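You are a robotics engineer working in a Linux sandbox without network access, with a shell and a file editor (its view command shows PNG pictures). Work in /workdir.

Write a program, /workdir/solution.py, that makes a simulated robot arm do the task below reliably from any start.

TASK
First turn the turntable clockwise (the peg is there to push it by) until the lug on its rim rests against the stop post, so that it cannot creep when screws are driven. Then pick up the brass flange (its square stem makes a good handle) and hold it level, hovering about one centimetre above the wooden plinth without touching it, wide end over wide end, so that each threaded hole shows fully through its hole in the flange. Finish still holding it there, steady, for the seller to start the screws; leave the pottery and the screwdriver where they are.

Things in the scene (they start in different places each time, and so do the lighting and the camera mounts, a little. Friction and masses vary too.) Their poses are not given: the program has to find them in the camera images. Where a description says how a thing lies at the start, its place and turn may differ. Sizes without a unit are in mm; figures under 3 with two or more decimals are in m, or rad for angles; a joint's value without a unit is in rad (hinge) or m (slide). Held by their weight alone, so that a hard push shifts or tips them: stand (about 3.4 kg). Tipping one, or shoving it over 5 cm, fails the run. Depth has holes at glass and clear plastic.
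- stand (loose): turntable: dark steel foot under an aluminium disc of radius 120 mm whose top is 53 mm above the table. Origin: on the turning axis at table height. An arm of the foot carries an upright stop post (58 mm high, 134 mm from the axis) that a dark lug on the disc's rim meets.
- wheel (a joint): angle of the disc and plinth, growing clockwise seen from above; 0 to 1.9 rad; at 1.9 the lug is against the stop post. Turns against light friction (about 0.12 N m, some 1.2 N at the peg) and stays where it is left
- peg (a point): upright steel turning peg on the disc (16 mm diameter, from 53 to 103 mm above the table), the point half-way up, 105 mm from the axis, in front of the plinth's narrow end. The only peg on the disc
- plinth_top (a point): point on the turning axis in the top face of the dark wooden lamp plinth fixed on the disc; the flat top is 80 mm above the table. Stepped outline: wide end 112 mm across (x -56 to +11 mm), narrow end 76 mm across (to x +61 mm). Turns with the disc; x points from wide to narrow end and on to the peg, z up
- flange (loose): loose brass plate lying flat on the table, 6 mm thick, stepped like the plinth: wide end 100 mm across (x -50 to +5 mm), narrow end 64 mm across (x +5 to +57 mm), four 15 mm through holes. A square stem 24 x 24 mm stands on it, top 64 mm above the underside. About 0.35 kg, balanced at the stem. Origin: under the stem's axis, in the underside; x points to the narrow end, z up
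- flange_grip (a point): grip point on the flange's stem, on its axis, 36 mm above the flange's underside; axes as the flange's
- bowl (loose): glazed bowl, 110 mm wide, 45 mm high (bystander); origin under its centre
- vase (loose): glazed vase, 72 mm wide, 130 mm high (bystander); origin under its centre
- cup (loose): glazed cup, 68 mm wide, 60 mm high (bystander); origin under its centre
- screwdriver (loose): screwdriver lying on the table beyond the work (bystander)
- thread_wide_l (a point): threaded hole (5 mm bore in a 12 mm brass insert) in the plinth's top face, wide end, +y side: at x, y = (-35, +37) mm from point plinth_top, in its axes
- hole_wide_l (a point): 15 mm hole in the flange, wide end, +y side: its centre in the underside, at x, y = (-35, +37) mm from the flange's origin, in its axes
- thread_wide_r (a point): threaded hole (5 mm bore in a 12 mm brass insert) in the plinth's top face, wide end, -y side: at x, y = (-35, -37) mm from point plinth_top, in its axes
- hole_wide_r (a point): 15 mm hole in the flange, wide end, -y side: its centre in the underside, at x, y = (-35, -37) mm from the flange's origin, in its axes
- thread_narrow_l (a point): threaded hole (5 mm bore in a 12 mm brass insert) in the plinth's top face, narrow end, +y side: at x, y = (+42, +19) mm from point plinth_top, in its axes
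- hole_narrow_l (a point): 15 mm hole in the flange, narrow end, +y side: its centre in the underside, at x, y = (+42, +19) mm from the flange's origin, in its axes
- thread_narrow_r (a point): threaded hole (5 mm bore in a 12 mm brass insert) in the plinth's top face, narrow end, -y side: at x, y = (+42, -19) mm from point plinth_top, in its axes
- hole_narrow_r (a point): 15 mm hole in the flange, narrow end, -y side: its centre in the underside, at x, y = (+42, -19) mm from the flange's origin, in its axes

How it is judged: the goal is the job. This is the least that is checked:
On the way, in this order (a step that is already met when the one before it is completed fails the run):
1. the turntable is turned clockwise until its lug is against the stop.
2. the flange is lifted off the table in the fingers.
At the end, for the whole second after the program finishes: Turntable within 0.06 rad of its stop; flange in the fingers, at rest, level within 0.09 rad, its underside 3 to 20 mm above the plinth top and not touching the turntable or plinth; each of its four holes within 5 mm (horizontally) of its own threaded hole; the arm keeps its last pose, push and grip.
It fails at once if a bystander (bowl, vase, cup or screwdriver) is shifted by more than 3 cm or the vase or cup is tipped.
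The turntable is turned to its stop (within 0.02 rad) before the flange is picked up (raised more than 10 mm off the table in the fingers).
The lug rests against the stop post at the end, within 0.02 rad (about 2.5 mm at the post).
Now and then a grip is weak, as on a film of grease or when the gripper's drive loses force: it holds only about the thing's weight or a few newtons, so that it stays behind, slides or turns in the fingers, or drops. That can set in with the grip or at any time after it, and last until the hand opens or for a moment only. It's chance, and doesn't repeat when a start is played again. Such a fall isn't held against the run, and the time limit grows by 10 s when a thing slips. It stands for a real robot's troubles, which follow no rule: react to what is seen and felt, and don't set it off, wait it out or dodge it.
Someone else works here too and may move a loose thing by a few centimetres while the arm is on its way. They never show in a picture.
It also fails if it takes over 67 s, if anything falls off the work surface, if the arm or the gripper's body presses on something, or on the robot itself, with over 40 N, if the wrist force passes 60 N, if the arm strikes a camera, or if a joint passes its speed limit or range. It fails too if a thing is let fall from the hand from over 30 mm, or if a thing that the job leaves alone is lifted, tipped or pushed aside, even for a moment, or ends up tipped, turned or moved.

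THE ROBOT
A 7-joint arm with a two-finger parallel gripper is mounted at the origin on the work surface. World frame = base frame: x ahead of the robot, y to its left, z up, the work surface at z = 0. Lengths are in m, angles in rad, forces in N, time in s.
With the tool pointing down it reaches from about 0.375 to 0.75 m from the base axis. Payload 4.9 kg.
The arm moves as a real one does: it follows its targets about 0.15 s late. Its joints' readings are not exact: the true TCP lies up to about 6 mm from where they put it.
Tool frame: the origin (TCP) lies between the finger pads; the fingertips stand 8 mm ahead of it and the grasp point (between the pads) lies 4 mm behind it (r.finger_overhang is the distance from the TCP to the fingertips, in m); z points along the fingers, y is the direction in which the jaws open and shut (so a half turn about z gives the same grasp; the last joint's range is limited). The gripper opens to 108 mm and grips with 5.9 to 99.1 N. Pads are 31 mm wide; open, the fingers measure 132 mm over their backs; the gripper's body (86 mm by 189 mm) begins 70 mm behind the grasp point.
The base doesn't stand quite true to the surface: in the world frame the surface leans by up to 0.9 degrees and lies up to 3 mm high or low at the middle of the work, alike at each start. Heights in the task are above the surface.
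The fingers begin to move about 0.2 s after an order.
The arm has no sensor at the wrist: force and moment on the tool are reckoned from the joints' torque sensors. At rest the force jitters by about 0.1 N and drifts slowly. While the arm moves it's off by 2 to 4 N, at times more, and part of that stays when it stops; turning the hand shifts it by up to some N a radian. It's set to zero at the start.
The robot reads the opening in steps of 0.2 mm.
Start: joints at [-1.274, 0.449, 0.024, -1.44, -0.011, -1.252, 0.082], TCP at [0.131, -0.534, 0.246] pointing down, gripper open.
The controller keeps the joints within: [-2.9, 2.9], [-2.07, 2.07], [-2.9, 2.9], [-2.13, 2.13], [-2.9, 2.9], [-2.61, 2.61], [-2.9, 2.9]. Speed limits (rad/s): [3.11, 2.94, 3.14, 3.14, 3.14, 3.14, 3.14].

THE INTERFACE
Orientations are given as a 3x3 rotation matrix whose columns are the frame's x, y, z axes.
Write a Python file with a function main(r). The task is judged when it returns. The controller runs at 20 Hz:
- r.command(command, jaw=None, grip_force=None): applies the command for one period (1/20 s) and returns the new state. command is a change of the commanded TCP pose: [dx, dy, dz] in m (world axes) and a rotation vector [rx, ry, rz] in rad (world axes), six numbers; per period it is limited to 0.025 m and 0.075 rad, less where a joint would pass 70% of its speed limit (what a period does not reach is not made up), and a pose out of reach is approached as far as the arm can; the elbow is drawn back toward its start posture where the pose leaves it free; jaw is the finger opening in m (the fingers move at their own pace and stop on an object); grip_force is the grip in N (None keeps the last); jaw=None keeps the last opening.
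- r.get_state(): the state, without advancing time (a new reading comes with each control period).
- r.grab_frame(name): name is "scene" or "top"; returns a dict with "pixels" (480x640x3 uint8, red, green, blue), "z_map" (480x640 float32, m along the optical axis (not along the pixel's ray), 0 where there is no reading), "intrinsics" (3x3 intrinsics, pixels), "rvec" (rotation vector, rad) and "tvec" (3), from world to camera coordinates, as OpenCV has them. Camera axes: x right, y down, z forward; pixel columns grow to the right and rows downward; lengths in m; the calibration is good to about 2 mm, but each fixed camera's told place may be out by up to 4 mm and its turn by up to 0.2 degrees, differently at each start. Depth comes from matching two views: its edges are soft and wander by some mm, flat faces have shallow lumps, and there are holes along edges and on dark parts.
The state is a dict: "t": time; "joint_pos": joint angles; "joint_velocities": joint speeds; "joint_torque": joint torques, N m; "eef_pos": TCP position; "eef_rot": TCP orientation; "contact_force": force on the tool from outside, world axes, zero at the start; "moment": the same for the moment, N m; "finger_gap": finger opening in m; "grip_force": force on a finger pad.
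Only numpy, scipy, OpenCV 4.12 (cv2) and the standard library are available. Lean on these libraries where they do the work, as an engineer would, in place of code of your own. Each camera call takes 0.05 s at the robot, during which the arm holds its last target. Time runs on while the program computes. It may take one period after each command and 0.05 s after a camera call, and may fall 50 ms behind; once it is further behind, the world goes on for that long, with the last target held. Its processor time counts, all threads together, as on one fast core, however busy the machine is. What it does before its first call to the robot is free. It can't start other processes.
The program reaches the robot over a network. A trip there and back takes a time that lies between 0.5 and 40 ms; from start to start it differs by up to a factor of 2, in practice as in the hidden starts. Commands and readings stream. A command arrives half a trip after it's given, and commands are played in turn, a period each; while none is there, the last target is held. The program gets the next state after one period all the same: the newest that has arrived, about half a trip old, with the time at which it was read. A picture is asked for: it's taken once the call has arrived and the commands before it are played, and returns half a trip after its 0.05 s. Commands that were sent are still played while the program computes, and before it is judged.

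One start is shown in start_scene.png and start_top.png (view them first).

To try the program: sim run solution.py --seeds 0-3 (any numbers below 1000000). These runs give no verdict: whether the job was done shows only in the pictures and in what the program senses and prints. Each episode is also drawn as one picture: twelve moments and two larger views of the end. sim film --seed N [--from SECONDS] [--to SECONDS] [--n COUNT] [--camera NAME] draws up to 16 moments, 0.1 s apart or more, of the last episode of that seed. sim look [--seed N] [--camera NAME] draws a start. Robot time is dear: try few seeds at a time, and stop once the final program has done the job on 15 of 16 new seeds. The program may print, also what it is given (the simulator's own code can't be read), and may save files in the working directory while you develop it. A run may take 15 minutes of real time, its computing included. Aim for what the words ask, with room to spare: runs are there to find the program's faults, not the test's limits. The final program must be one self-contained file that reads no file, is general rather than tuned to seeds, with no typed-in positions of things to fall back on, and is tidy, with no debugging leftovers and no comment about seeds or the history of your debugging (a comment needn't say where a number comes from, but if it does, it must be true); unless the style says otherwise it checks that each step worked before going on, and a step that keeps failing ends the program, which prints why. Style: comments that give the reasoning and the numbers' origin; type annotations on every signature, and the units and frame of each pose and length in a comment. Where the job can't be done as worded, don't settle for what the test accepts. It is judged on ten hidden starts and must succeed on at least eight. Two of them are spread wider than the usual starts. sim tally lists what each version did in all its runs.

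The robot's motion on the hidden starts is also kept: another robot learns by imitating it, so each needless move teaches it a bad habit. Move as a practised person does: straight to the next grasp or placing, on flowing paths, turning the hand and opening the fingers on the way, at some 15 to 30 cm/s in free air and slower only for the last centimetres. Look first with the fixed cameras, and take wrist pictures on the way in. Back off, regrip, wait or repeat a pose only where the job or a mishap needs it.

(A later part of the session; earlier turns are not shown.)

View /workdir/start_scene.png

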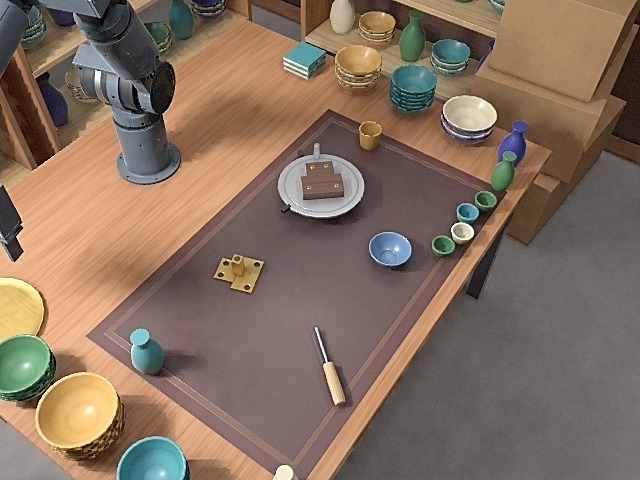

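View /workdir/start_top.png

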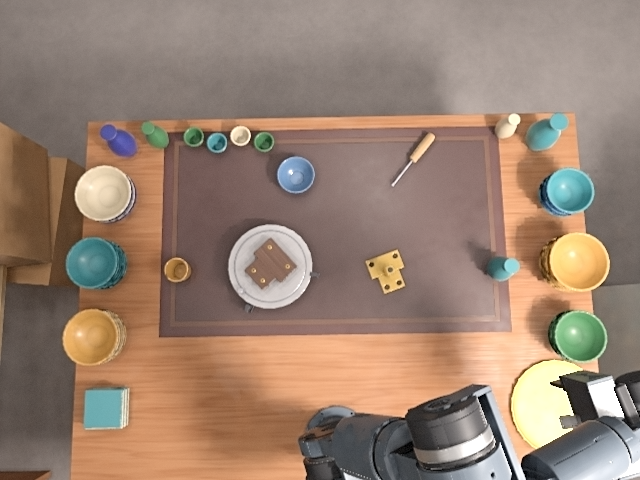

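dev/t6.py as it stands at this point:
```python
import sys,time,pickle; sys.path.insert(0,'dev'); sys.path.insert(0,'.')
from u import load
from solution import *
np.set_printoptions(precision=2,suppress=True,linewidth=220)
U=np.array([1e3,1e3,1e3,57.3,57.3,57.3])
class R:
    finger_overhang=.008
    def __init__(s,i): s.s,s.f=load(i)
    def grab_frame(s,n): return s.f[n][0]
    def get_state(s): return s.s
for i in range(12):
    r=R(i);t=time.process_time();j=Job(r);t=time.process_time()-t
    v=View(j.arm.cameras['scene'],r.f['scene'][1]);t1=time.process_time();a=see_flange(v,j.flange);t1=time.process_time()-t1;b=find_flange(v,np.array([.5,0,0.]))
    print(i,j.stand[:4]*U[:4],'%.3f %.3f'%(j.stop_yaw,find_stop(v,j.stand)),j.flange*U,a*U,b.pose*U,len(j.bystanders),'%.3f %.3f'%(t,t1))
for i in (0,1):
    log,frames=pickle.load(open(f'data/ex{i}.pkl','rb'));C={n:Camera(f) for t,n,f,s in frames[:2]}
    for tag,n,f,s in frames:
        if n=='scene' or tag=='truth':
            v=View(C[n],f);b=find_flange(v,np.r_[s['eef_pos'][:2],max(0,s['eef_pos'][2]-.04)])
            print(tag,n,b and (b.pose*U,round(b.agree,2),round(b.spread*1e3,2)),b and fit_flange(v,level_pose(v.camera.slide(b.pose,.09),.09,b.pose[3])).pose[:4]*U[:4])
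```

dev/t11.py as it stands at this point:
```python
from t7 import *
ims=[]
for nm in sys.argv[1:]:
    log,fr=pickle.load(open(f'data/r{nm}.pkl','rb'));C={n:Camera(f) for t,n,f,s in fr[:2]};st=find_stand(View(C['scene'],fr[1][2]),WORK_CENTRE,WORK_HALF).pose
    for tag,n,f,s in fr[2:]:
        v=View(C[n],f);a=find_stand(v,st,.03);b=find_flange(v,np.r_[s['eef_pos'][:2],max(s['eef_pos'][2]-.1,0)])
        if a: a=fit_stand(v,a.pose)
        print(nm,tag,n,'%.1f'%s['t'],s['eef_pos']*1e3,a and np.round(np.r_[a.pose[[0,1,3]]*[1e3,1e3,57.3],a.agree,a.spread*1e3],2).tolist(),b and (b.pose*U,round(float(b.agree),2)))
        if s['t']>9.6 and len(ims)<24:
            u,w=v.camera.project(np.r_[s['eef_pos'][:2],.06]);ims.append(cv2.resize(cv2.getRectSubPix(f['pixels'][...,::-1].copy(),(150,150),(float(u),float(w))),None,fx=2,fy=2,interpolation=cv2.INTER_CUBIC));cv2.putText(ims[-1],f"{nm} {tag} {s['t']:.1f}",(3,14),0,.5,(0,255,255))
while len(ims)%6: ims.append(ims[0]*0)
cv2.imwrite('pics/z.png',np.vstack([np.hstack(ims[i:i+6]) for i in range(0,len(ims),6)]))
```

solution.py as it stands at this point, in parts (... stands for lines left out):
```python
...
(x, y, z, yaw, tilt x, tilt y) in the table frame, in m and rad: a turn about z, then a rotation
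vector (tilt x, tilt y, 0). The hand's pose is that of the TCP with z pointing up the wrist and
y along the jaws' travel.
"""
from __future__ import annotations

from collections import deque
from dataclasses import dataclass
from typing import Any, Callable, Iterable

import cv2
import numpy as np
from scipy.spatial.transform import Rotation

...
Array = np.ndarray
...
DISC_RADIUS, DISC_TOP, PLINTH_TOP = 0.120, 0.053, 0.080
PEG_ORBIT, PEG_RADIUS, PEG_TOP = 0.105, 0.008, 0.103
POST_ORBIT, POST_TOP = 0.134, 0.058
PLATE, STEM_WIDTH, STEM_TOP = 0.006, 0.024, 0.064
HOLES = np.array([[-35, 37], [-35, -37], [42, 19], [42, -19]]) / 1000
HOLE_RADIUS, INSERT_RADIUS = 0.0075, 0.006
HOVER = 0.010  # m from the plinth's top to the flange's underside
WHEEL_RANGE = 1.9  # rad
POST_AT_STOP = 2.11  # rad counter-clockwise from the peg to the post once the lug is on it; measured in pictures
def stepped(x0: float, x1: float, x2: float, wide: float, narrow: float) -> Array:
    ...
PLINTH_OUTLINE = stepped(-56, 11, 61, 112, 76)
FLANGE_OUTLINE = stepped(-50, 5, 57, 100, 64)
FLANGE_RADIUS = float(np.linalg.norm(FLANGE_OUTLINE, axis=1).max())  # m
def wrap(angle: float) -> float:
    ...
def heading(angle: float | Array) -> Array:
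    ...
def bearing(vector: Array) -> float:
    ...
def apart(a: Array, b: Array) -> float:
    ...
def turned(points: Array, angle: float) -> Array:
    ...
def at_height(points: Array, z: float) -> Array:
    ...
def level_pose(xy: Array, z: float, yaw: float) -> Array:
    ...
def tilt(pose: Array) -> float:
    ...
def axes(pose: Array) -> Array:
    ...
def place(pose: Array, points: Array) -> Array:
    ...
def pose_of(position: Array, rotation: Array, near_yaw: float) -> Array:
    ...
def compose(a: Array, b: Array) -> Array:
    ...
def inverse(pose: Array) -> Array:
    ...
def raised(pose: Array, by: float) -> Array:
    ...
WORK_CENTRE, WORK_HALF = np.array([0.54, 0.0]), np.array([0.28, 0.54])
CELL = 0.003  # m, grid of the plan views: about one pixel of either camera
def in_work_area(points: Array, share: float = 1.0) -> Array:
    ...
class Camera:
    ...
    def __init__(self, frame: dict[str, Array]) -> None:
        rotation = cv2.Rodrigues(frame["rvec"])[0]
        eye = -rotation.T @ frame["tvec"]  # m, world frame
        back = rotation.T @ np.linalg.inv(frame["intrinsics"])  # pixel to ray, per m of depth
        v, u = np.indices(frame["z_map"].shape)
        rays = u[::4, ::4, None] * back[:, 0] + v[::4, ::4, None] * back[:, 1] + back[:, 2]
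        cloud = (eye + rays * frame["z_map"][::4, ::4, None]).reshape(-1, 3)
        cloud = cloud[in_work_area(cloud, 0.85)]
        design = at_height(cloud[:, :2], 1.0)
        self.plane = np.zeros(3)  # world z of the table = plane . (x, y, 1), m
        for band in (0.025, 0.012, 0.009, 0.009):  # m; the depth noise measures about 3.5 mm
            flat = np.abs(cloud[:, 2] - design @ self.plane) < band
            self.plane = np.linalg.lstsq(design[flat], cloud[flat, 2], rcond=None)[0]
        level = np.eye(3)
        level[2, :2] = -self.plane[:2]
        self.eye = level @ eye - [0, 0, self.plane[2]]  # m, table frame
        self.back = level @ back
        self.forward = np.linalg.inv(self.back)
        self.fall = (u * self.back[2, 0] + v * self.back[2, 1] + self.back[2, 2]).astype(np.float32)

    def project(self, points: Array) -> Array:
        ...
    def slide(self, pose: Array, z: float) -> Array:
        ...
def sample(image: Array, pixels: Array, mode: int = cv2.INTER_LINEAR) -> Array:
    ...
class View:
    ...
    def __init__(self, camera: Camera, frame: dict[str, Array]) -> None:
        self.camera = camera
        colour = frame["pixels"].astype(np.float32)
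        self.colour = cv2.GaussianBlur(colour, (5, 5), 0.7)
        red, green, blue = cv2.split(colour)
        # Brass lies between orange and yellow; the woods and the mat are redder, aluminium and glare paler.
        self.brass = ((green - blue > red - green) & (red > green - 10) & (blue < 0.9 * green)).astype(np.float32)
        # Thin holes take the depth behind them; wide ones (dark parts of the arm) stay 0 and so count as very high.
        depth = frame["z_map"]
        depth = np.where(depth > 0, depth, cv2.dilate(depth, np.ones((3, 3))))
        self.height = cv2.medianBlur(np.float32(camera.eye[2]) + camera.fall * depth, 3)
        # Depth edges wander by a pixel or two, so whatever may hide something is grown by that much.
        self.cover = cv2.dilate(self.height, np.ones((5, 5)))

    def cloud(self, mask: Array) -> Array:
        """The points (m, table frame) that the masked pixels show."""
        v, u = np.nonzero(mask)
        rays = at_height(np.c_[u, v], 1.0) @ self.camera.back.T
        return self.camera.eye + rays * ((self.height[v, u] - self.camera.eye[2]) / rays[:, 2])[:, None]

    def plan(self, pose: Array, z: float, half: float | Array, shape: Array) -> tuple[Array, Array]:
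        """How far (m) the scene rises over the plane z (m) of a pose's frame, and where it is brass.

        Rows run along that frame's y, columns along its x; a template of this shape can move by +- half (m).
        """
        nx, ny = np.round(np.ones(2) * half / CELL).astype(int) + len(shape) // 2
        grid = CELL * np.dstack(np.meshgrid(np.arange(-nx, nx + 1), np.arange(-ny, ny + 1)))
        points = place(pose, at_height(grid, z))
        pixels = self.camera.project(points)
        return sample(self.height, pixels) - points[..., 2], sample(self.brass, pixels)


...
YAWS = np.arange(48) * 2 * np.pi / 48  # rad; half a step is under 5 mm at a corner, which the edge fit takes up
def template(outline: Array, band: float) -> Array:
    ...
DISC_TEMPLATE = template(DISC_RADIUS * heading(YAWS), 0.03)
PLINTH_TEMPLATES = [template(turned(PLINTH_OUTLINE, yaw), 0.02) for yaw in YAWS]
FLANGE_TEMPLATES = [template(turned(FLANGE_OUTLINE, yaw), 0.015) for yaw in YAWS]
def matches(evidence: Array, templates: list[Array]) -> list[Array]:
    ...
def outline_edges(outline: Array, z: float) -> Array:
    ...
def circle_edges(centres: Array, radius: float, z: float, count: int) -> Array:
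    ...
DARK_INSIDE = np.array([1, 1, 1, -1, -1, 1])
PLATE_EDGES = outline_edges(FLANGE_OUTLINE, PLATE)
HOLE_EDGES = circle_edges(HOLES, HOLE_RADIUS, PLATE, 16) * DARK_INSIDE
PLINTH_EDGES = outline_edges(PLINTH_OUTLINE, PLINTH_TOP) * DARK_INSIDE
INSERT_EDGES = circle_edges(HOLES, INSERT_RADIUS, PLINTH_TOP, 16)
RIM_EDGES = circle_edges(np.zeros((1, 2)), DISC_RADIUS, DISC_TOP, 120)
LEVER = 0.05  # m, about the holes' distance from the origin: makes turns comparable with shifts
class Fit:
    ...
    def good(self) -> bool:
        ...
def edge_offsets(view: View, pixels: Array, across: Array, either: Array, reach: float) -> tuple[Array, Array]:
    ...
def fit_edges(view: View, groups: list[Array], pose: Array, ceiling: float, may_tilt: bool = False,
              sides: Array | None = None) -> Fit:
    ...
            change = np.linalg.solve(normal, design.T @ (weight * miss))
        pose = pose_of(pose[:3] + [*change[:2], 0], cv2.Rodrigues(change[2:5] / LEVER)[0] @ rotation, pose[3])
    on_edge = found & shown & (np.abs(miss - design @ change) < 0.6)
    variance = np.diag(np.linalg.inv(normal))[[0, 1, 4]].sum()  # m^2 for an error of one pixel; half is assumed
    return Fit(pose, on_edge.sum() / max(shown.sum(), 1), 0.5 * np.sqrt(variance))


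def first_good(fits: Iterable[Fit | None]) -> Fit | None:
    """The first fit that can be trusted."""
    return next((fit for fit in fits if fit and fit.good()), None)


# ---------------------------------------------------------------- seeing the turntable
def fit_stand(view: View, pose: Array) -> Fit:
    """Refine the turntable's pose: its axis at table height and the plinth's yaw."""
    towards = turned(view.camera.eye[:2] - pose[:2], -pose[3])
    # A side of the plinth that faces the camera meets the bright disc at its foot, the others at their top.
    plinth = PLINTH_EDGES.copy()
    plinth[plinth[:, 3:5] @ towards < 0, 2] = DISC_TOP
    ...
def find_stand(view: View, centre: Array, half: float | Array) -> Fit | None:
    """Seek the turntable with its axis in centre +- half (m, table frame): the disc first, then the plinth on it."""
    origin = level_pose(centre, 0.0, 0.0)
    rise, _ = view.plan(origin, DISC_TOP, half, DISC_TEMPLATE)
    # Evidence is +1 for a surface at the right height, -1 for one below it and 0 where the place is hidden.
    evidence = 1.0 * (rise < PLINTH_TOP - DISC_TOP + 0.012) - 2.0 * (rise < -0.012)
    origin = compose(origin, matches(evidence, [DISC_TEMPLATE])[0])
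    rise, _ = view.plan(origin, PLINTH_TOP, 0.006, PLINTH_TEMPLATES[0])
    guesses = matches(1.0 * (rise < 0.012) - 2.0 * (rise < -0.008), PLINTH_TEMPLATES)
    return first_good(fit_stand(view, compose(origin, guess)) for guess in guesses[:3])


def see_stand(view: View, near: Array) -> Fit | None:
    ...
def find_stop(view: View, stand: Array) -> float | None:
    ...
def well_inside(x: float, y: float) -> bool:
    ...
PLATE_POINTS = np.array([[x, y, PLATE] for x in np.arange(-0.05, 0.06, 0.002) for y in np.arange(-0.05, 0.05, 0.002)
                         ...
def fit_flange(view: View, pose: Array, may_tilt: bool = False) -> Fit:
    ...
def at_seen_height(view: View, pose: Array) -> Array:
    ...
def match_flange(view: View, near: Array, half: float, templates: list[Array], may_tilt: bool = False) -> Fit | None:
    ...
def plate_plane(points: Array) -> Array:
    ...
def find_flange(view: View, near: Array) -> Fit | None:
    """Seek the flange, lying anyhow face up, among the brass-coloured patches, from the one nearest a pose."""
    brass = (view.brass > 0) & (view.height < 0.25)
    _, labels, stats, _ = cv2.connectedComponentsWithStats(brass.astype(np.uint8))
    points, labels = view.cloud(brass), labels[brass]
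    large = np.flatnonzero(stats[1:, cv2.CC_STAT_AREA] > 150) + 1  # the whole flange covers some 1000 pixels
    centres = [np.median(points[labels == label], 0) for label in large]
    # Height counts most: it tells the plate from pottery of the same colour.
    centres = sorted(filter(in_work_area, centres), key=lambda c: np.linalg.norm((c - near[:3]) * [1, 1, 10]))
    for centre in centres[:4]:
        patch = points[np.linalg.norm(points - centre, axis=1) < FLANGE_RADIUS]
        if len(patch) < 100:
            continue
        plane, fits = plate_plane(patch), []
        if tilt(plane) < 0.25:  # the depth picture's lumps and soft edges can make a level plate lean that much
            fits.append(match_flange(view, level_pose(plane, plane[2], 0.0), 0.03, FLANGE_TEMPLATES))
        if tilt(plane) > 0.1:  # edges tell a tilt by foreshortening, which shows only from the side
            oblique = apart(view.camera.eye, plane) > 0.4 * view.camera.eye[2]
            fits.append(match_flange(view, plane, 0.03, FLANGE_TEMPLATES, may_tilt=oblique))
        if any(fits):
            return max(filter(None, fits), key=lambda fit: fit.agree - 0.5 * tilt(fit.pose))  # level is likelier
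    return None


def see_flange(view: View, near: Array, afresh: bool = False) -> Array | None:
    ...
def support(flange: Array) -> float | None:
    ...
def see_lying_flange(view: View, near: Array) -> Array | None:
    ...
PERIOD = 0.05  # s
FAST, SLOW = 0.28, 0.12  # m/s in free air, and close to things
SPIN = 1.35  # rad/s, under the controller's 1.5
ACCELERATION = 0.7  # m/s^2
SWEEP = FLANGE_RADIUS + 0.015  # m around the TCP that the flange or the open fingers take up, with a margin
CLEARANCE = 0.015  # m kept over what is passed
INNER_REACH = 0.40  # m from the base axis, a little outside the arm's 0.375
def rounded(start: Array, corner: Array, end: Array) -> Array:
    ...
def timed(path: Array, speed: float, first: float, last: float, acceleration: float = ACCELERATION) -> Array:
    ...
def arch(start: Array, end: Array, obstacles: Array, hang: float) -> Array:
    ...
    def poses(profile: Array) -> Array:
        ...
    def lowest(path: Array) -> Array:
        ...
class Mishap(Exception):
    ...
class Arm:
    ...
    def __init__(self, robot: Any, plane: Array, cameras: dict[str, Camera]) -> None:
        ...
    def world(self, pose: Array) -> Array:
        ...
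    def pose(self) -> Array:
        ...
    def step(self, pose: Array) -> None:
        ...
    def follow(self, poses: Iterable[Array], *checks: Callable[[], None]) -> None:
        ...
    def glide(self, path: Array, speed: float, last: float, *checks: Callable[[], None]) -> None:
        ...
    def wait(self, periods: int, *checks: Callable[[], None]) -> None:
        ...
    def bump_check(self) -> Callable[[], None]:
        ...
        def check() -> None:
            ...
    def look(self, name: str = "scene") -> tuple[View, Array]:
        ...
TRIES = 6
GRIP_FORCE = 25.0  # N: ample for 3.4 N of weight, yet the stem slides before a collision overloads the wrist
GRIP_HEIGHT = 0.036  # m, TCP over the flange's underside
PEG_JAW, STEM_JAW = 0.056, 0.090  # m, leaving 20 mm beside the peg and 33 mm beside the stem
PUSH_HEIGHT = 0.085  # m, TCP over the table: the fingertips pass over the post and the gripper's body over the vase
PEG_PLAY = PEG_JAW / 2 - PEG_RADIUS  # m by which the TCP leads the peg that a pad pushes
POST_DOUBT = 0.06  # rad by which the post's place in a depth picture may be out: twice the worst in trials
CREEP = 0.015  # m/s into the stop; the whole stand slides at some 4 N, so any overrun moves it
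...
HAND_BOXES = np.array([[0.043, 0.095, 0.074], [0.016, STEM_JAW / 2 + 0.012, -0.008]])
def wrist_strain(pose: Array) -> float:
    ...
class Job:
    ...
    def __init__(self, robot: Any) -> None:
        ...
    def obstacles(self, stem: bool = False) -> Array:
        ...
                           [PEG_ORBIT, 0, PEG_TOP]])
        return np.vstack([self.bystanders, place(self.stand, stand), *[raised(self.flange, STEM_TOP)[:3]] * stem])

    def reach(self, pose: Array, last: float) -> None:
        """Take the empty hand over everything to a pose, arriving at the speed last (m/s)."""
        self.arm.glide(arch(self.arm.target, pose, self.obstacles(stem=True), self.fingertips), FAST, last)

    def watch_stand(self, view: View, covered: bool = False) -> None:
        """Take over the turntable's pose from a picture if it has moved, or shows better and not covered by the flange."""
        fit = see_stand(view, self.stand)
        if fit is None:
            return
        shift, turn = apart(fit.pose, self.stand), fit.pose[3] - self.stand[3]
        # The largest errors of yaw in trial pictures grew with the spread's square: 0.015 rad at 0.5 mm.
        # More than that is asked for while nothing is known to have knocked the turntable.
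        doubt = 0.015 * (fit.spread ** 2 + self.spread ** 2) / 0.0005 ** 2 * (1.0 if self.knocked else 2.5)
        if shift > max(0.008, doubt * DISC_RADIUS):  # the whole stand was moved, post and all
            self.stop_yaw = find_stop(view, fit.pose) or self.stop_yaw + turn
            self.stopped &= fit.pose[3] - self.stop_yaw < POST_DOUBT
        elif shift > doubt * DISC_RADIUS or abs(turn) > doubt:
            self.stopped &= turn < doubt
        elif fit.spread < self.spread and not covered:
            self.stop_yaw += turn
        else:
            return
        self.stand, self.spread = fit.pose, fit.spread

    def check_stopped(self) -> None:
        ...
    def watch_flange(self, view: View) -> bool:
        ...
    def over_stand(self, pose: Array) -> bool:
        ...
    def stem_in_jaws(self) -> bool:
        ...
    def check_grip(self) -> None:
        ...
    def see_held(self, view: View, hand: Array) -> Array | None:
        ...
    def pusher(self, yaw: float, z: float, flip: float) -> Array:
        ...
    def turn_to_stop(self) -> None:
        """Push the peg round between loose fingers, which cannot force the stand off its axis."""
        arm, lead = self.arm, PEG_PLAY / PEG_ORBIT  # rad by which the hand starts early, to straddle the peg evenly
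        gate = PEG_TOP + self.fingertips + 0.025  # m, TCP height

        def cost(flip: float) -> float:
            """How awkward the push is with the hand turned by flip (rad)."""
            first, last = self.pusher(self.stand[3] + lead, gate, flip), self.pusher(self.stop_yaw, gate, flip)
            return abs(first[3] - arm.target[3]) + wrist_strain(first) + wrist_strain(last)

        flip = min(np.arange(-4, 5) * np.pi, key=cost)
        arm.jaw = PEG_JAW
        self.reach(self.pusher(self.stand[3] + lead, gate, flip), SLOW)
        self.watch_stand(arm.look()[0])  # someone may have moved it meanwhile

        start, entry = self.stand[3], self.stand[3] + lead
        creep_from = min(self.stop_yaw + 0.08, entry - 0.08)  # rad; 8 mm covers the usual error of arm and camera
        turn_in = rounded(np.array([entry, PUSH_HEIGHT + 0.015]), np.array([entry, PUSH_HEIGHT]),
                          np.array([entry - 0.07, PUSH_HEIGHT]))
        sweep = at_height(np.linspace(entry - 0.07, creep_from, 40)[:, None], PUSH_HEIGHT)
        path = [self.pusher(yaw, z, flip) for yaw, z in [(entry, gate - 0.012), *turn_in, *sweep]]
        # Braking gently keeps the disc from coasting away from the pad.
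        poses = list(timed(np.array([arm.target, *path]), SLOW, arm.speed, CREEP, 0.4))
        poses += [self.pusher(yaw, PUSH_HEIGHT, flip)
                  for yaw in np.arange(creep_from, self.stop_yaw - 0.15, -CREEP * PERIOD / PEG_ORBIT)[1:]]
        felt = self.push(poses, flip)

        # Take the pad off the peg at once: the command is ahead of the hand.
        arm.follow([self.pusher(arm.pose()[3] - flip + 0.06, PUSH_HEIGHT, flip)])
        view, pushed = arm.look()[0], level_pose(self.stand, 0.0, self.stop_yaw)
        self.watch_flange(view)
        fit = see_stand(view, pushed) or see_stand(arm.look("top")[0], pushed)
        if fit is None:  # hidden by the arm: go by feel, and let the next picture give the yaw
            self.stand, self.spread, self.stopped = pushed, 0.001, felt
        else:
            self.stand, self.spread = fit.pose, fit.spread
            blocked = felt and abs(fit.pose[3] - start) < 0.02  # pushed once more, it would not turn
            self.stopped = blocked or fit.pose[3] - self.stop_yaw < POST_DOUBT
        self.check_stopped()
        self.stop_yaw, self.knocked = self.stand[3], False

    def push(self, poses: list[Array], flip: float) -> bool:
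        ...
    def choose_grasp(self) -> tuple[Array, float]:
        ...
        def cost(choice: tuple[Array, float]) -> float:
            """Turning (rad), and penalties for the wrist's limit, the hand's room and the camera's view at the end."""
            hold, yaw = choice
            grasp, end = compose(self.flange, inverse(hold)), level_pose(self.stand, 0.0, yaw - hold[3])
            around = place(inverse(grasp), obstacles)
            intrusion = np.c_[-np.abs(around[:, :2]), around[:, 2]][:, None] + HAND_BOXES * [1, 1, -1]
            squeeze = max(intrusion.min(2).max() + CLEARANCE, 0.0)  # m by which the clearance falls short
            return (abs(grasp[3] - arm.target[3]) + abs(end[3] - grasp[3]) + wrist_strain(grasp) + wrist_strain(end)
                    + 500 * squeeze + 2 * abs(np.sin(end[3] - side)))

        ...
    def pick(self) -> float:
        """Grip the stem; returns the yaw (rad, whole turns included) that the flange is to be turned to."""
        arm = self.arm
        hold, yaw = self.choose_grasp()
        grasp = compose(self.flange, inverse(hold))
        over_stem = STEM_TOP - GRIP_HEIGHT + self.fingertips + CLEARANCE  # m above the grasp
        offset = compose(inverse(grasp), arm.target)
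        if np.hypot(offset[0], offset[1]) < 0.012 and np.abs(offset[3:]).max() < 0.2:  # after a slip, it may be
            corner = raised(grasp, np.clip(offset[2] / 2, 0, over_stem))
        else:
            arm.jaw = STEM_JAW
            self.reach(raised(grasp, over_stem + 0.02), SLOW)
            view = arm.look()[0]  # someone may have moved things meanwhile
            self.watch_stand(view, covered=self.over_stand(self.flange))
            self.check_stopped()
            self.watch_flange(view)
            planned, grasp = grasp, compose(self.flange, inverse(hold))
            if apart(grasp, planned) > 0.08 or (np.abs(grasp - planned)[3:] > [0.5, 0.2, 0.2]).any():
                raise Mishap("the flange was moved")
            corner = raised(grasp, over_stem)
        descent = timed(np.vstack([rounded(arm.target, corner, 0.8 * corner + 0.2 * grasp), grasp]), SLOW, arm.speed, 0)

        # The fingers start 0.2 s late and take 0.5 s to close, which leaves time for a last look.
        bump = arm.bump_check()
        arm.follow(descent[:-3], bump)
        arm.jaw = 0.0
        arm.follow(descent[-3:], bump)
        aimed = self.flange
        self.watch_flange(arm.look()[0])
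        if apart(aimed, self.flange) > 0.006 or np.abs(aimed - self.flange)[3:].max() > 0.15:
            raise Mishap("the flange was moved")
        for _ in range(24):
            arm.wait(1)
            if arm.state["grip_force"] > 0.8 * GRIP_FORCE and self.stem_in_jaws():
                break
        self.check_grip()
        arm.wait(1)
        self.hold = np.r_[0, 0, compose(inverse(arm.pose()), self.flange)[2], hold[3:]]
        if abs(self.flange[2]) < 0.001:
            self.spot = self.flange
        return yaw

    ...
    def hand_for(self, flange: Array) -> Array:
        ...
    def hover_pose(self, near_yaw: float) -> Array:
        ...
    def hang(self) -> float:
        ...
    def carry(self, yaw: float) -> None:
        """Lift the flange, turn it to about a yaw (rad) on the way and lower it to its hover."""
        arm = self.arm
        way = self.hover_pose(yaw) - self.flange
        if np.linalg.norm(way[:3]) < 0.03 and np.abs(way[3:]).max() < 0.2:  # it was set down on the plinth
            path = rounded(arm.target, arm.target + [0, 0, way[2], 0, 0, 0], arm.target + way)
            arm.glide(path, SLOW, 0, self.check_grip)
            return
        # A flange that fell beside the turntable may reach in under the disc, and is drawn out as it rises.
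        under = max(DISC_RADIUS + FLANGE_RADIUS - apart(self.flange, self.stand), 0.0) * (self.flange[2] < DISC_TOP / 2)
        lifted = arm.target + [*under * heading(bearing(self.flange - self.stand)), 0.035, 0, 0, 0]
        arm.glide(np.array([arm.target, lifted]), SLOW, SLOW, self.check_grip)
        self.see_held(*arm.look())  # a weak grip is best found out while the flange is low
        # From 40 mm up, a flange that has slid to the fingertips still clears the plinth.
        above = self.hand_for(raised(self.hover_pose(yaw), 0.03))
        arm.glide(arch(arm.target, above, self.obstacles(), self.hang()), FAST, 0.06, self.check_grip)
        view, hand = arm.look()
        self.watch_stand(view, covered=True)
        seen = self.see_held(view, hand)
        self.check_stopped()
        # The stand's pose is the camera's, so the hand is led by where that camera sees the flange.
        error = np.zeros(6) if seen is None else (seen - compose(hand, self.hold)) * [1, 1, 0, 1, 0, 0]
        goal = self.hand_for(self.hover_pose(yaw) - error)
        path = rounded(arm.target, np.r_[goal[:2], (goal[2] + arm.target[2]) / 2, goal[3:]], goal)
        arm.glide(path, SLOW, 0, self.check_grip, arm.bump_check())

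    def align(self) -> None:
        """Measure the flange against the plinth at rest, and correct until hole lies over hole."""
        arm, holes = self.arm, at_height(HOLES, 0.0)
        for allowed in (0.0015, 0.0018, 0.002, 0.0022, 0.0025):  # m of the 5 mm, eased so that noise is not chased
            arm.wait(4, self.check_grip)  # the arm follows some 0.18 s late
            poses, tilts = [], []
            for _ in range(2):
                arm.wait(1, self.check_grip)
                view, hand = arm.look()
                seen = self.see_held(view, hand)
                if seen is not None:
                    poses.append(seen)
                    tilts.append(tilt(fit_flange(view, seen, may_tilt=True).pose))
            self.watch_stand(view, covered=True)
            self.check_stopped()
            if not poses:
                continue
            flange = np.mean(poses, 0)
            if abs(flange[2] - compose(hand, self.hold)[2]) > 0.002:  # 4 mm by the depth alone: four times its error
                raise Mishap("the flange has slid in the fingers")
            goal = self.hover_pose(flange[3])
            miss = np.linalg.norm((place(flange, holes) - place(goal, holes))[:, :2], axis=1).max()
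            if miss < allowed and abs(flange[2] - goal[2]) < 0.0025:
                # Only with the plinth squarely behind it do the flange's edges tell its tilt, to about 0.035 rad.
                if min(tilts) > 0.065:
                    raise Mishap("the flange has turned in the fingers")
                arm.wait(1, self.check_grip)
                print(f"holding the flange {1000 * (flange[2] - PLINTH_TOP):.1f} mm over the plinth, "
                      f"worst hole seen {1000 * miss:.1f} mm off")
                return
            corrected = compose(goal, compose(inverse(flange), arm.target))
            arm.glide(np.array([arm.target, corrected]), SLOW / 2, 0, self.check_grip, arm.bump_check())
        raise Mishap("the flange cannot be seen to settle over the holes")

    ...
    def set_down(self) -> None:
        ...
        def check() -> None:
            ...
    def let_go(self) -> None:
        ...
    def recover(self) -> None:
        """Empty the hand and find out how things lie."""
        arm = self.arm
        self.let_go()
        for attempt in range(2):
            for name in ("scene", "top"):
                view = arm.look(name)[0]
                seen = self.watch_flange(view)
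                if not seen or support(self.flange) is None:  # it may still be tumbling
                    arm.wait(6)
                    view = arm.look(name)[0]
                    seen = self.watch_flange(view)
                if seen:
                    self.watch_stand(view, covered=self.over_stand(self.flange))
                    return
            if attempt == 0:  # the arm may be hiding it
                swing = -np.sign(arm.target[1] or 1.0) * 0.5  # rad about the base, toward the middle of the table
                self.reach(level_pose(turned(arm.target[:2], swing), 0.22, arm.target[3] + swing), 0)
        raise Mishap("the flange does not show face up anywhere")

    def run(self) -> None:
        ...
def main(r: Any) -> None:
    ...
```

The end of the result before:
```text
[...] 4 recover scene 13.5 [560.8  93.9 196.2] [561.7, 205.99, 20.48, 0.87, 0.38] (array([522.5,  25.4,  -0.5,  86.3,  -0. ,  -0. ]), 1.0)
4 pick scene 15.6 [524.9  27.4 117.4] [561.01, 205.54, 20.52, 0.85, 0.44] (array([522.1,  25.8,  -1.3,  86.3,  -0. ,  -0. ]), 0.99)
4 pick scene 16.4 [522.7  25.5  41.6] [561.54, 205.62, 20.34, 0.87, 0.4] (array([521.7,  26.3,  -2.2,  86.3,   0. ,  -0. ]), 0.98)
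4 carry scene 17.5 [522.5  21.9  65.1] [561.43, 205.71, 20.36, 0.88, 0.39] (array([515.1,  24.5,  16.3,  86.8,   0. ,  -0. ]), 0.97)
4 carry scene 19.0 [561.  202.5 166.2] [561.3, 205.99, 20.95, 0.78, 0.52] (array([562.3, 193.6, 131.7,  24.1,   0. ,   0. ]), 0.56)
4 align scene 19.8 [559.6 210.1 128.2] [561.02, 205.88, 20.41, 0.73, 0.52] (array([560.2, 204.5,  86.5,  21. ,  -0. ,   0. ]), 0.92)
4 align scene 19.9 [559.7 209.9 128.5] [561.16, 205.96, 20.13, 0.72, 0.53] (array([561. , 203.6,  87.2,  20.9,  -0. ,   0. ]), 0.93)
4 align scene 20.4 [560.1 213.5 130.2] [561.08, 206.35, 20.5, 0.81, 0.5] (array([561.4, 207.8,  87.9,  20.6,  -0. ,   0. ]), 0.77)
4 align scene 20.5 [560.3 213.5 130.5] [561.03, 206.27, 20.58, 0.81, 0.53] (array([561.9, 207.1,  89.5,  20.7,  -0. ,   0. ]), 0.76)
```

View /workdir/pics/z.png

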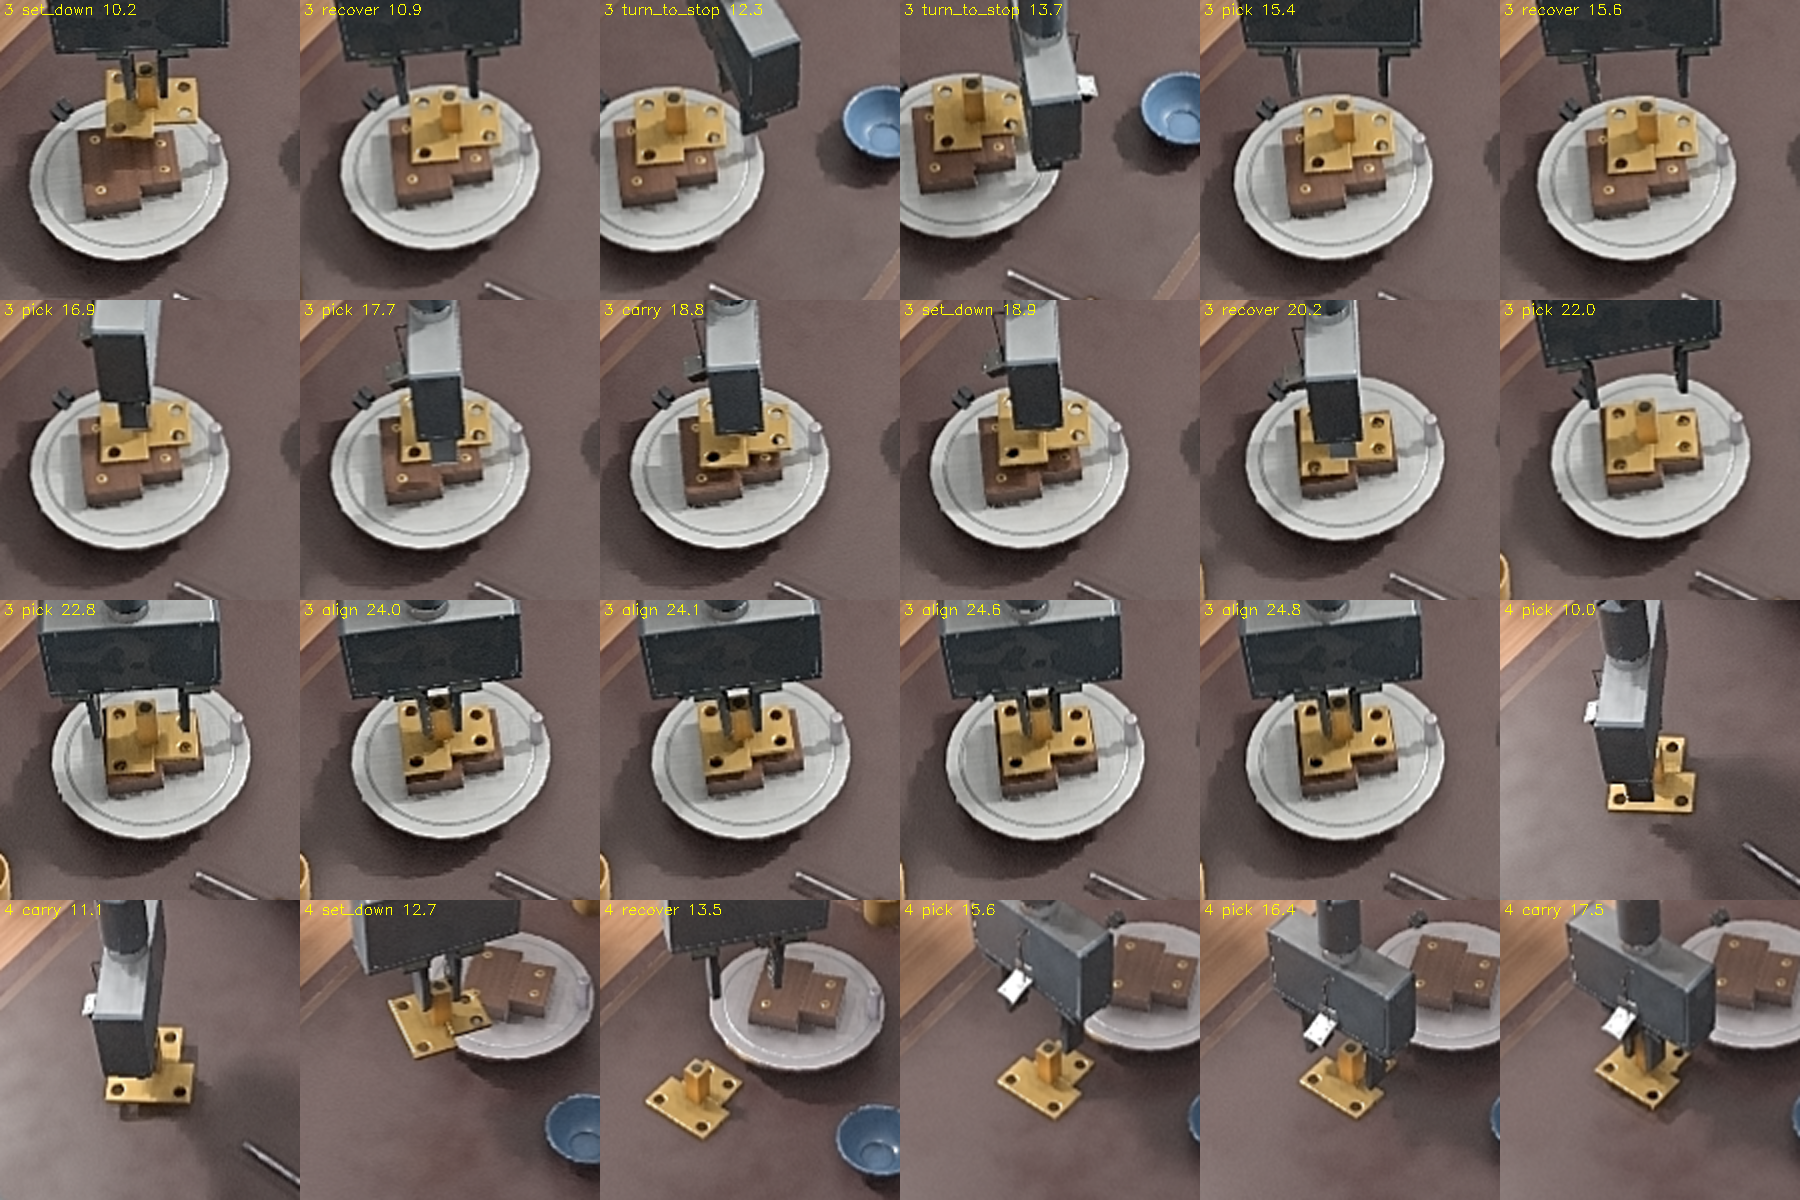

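```bash
cd /workdir; python3 - <<'E'
s=open('solution.py').read()
def rep(a,b):
    global s
    assert s.count(a)==1,a
    s=s.replace(a,b)
def between(a,b,new):
    global s
    i=s.index(a);j=s.index(b,i);s=s[:i]+new+s[j:]
between("def first_good","# ---------------------------------------------------------------- seeing the turntable",'''def best(fits: Iterable[Fit | None]) -> Fit | None:
    """Of the fits that can be trusted, the one that agrees most with the picture; level is likelier than tilted."""
    trusted = [fit for fit in fits if fit and fit.good()]
    return max(trusted, key=lambda fit: fit.agree - 0.5 * tilt(fit.pose), default=None)


''')
rep('''        if any(fits):
            return max(filter(None, fits), key=lambda fit: fit.agree - 0.5 * tilt(fit.pose))  # level is likelier
''','''        if any(fits):
            return best(fits)
''')
s=s.replace("first_good(","best(")
rep('''        cloud = cloud[in_work_area(cloud, 0.85)]
''','''        inside = in_work_area(cloud, 0.85)
        cloud = cloud[inside]
        red, green, blue = np.median(frame["pixels"][::4, ::4].reshape(-1, 3)[inside], 0)
        # Brass is yellower than the mat by some 0.3 on this scale; warm light lowers both.
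        self.yellow = float(min((2 * green - red - blue) / green + 0.17, 0.0))
''')
rep('''        self.brass = ((green - blue > red - green) & (red > green - 10) & (blue < 0.9 * green)).astype(np.float32)
''','''        yellow = 2 * green - red - blue > camera.yellow * green
        self.brass = (yellow & (red > green - 10) & (blue < 0.9 * green)).astype(np.float32)
''')
rep('''    def plan(self''','''    def without(self, flange: Array) -> View:
        """This picture with the flange, at a pose, marked as hiding whatever is there."""
        corners = self.camera.project(place(flange, at_height(FLANGE_OUTLINE, PLATE / 2)))
        outline, view = [np.round(corners).astype(np.int32)], copy(self)
        view.cover = cv2.polylines(cv2.fillPoly(self.cover.copy(), outline, 1.0), outline, True, 1.0, 4)
        return view

    def plan(self''')
rep("from dataclasses","from copy import copy\nfrom dataclasses")
rep('''    def watch_stand(self, view: View, covered: bool = False) -> None:
        """Take over the turntable's pose from a picture if it has moved, or shows better and not covered by the flange."""
        fit = see_stand(view, self.stand)
''','''    def watch_stand(self, view: View, flange: Array) -> None:
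        """Take the turntable's pose from a picture with the flange at a pose, if it has moved or shows better."""
        fit = see_stand(view.without(flange), self.stand)
''')
rep("self.spread and not covered:","self.spread and not self.over_stand(flange):")
rep("self.watch_stand(arm.look()[0])  #","self.watch_stand(arm.look()[0], self.flange)  #")
rep('''fit = see_stand(view, pushed) or see_stand(arm.look("top")[0], pushed)''','''fit = see_stand(view.without(self.flange), pushed) or see_stand(arm.look("top")[0].without(self.flange), pushed)''')
rep('''            self.watch_stand(view, covered=self.over_stand(self.flange))
            self.check_stopped()
            self.watch_flange(view)
''','''            self.watch_flange(view)
            self.watch_stand(view, self.flange)
            self.check_stopped()
''')
rep("self.watch_stand(view, covered=self.over_stand(self.flange))","self.watch_stand(view, self.flange)")
rep('''        self.watch_stand(view, covered=True)
        seen = self.see_held(view, hand)
        self.check_stopped()
        # The stand's pose is the camera's, so the hand is led by where that camera sees the flange.
        error = np.zeros(6) if seen is None else (seen - compose(hand, self.hold)) * [1, 1, 0, 1, 0, 0]
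        goal = self.hand_for(self.hover_pose(yaw) - error)
''','''        seen, expected = self.see_held(view, hand), compose(hand, self.hold)
        seen = expected if seen is None else seen
        self.watch_stand(view, seen)
        self.check_stopped()
        # The stand's pose is the camera's, so the hand is led by where that camera sees the flange.
        goal = self.hand_for(self.hover_pose(yaw) - (seen - expected) * [1, 1, 0, 1, 0, 0])
''')
rep('''            self.watch_stand(view, covered=True)
            self.check_stopped()
            if not poses:
                continue
            flange = np.mean(poses, 0)
''','''            if not poses:
                continue
            flange = np.mean(poses, 0)
            self.watch_stand(view, flange)
            self.check_stopped()
''')
rep('''            return (abs(grasp[3] - arm.target[3]) + abs(end[3] - grasp[3]) + wrist_strain(grasp) + wrist_strain(end)
''','''            turn = abs(grasp[3] - arm.target[3])
            return (turn + (turn > 0.2) + abs(end[3] - grasp[3]) + wrist_strain(grasp) + wrist_strain(end)
''')
rep('''            """Turning (rad), and penalties for the wrist's limit, the hand's room and the camera's view at the end."""''','''            """Turning (rad), and penalties for a change of grasp, the wrist's limit, lack of room and a poor last view."""''')
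open('solution.py','w').write(s)
s=open('dev/t11.py').read()
rep("        if a: a=fit_stand(v,a.pose)","        if b: a=see_stand(v.without(b.pose),a.pose if a else st)")
open('dev/t11.py','w').write(s)
E
python3 dev/t11.py 3 2 5| cut -c1-170; python3 dev/t6.py | head -12 | cut -c1-250 | awk '{print $1,$(NF-1),$NF}' | tr '\n' ';'
```

```text
3 turn_to_stop scene 2.8 [ 532.9 -103.6  145.9] [581.6, -195.3, 113.42, 0.85, 0.29] (array([597.9, 103.3,  -4.2,   8.1,   0. ,   0. ]), 0.98)
3 turn_to_stop scene 5.3 [ 671.  -137.6   86.5] [581.58, -195.75, 43.49, 0.94, 0.3] (array([598.1, 103.2,  -3.9,   8.1,  -0. ,   0. ]), 0.97)
3 pick scene 6.9 [602.5  95.1 123.5] [581.78, -195.99, 43.56, 0.78, 0.32] (array([599. , 101.5,  -1.7,   8.1,   0. ,   0. ]), 0.98)
3 pick scene 7.7 [599.6  98.7  39.6] [581.79, -195.91, 43.53, 0.79, 0.31] (array([598.5, 102.2,  -2.8,   8.1,  -0. ,   0. ]), 1.0)
3 carry scene 8.8 [600.3  98.9  62.9] [581.79, -195.94, 43.57, 0.8, 0.31] (array([595.2, 101.4,  16.3,   8.4,   0. ,   0. ]), 0.99)
3 set_down scene 10.2 [ 585.4 -156.3  179.6] [581.51, -195.74, 43.64, 0.83, 0.34] (array([ 579.6, -143.4,  134. ,   37.6,    0. ,   -0. ]), 0.89)
3 recover scene 10.9 [ 583.5 -177.2  190. ] [581.36, -195.64, 44.05, 0.79, 0.38] (array([ 573.8, -156. ,   77.7,   40.1,    0. ,    0. ]), 0.71)
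3 turn_to_stop scene 12.3 [ 657.5 -123.1  150.5] [581.26, -195.53, 43.78, 0.88, 0.37] (array([ 576.9, -159.6,   78.7,   39.9,    0. ,    0. ]), 0.76)
3 turn_to_stop scene 13.7 [ 670.9 -138.4   86.5] [581.31, -195.69, 43.62, 0.91, 0.38] (array([ 576. , -159.4,   78.7,   39.6,    0. ,    0. ]), 0.72)
3 pick scene 15.4 [ 581.4 -161.   196.9] [581.64, -195.85, 43.85, 0.76, 0.42] (array([ 592.7, -168.5,   77.2,  218.8,    0. ,    0. ]), 0.56)
3 recover scene 15.6 [ 577.6 -162.1  191.6] [581.62, -195.83, 43.72, 0.8, 0.38] (array([ 575.4, -158.2,   78. ,   39.6,    0. ,    0. ]), 0.74)
3 pick scene 16.9 [ 594.2 -170.7  191.3] [581.64, -195.78, 43.67, 0.73, 0.39] (array([ 576.6, -159.4,   78.5,   39.5,    0. ,   -0. ]), 0.79)
3 pick scene 17.7 [ 594.1 -171.1  121.6] [581.38, -195.52, 43.47, 0.78, 0.42] (array([ 591.9, -167.6,   75.6,  218.9,    0. ,    0. ]), 0.56)
3 carry scene 18.8 [ 594.8 -171.4  144.4] [581.68, -195.85, 43.42, 0.8, 0.42] (array([ 588.2, -173.8,   95.4,   39.5,    0. ,    0. ]), 0.68)
3 set_down scene 18.9 [ 595.4 -171.6  151.2] [581.63, -195.87, 43.52, 0.8, 0.42] (array([ 589.6, -175.6,  106.2,   40. ,    0. ,   -0. ]), 0.68)
3 recover scene 20.2 [ 587.3 -191.5  123. ] [582.26, -195.89, 43.16, 0.7, 0.64] (array([ 582.4, -196.4,   80.2,   39.5,   -0. ,    0. ]), 0.83)
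3 pick scene 22.0 [ 583.4 -197.6  191.6] [582.09, -195.63, 42.71, 0.83, 0.54] (array([ 581.1, -194.9,   78.2,   39.4,    0. ,    0. ]), 0.84)
3 pick scene 22.8 [ 582.  -197.   121.4] [581.85, -195.08, 42.23, 0.79, 0.68] (array([ 581.2, -195. ,   78.5,   39.1,    0. ,    0. ]), 0.81)
3 align scene 24.0 [ 582.6 -197.1  128.8] [581.91, -195.19, 42.39, 0.85, 0.58] (array([ 578. , -199.5,   90.3,   43.1,    1. ,   -0.3]), 0.8)
3 align scene 24.1 [ 582.3 -196.8  128.4] [581.93, -195.31, 42.66, 0.86, 0.58] (array([ 577.1, -199.3,   89. ,   44. ,    0. ,    0. ]), 0.75)
3 align scene 24.6 [ 586.9 -192.   128.7] None (array([ 581.5, -195. ,   90.1,   42.9,    2.1,    0.8]), 0.88)
3 align scene 24.8 [ 587.1 -192.2  128.6] [581.49, -195.69, 43.33, 0.81, 0.58] (array([ 581.9, -194.8,   90. ,   42.8,    2.6,    0.1]), 0.88)
2 turn_to_stop scene 4.0 [529.1 251.3 148.1] [497.66, 158.05, 71.3, 0.92, 0.31] (array([582.9, -54.7,  -1.7,  17.1,   0. ,  -0. ]), 0.98)
2 turn_to_stop scene 6.1 [604.2 179.4  90.1] [497.7, 158.5, 20.73, 0.86, 0.37] (array([582.5, -54.3,  -2.4,  17.1,   0. ,  -0. ]), 0.97)
2 pick scene 7.9 [587.4 -52.8 126.8] None (array([599.4, -63.4,  -2.1,  17.1,   0. ,  -0. ]), 0.99)
2 pick scene 8.7 [602.1 -65.9  45. ] None (array([599. , -62.8,  -3.1,  17.1,   0. ,  -0. ]), 1.0)
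2 set_down scene 9.6 [601.8 -65.8  45.2] None (array([598.8, -64. ,  -1.2,  17.4,   0. ,  -0. ]), 1.0)
2 recover scene 10.3 [602.5 -66.   53.8] None (array([598.9, -63.4,  -2. ,  17.5,  -0. ,  -0. ]), 0.98)
2 pick scene 10.6 [602.4 -66.2  45. ] None (array([599.6, -64.3,  -0.5,  17.6,   0. ,  -0. ]), 0.98)
2 carry scene 11.7 [602.1 -66.1  67.6] None (array([598.1, -64.3,  16.9,  17.8,   0. ,   0. ]), 0.99)
2 set_down scene 12.9 [517.  122.2 182.9] [497.49, 157.72, 19.23, 0.81, 0.69] (array([520.6, 112.1, 131.5,  19.7,   0. ,  -0. ]), 0.87)
2 recover scene 13.7 [507.4 140.3 193.4] [498.51, 156.89, 20.64, 0.89, 0.54] (array([514.7, 130.7,  78.5,  19. ,   0. ,   0. ]), 0.86)
2 pick scene 14.0 [513.5 134.4 194.7] [498.56, 157.01, 20.7, 0.86, 0.56] (array([515.4, 129.7,  79.8,  19. ,   0. ,   0. ]), 0.86)
2 pick scene 14.8 [517.1 128.  124.3] None (array([514.7, 130.5,  78.4,  18.8,   0. ,   0. ]), 0.9)
2 carry scene 15.9 [517.8 128.2 147.6] [497.74, 158.07, 20.09, 0.89, 0.58] (array([515.6, 130.7,  97.4,  18.9,   0. ,  -0. ]), 0.81)
2 carry scene 16.3 [503.3 152.2 165.3] [497.7, 158.17, 20.79, 0.87, 0.53] (array([504.9, 148.9, 122.9,  20.5,   0. ,   0. ]), 0.8)
2 align scene 17.0 [499.2 156.4 131.5] [497.55, 158.37, 20.45, 0.81, 0.63] (array([497.6, 159.9,  87.9,  20.4,   0. ,  -0. ]), 0.88)
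2 align scene 17.1 [499.2 156.5 131.5] [497.55, 158.38, 20.61, 0.82, 0.64] (array([497.7, 159.6,  88.2,  20.6,   0. ,  -0. ]), 0.89)
5 turn_to_stop scene 2.6 [ 430.6 -117.   148.6] [425.95, -220.19, 83.62, 0.93, 0.28] (array([434.2, 182.5,  -4.1, 296.6,  -0. ,   0. ]), 1.0)
5 turn_to_stop scene 4.6 [ 523.4 -179.7   88.5] [426.31, -219.93, 30.15, 0.9, 0.38] (array([434.8, 181.7,  -3. , 296.6,  -0. ,   0. ]), 1.0)
5 pick scene 6.7 [436.4 177.4 122.8] [426.02, -220.3, 30.21, 0.97, 0.28] (array([434.5, 182.2,  -3.6, 296.6,  -0. ,   0. ]), 1.0)
5 pick scene 7.5 [434.3 181.4  42.1] [426.03, -220.3, 30.2, 0.96, 0.27] (array([435. , 181.4,  -2.5, 296.8,  -0. ,   0. ]), 0.99)
5 carry scene 8.5 [434.9 181.9  64.6] [426.03, -220.29, 30.21, 0.97, 0.27] (array([429.3, 178.4,  16.1, 296.9,  -0. ,   0. ]), 1.0)
5 set_down scene 10.5 [ 425.  -191.9  176.5] [425.6, -219.68, 30.31, 0.86, 0.37] (array([ 417.4, -191. ,  127.6,   22.7,   -1. ,   -1.8]), 0.68)
5 recover scene 11.2 [ 424.6 -206.7  186.7] [425.36, -219.85, 30.38, 0.88, 0.42] (array([ 417.9, -206.8,   78.1,   25.8,   -0. ,    0. ]), 0.84)
5 pick scene 12.1 [ 416.7 -205.   123.9] [424.87, -219.75, 30.71, 0.83, 0.49] (array([ 418. , -207.2,   79. ,   25.5,   -0. ,    0. ]), 0.91)
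5 align scene 13.4 [ 424.5 -217.8  130.6] [424.5, -219.81, 30.39, 0.79, 0.54] (array([ 425.4, -221.2,   87.3,   31.4,   -0. ,   -0. ]), 0.89)
5 align scene 13.5 [ 424.6 -218.1  130.8] [424.57, -219.83, 30.37, 0.79, 0.53] (array([ 426.2, -222.9,   89. ,   31.7,   -0. ,   -0. ]), 0.9)
5 align scene 13.9 [ 424.3 -215.6  131.3] [424.53, -219.81, 30.44, 0.8, 0.54] (array([ 425.4, -219.4,   88.3,   29.7,   -0. ,    0. ]), 0.85)
5 align scene 14.1 [ 424.3 -215.7  131.5] [424.58, -219.86, 30.41, 0.8, 0.53] (array([ 426.4, -220.2,   90. ,   29.6,   -0. ,    0. ]), 0.87)
0 0.149 0.009;1 0.303 0.025;2 0.159 0.009;3 0.160 0.010;4 0.162 0.009;5 0.162 0.009;6 0.285 0.024;7 0.139 0.008;8 0.154 0.008;9 0.310 0.025;10 0.149 0.010;11 0.149 0.008;
```

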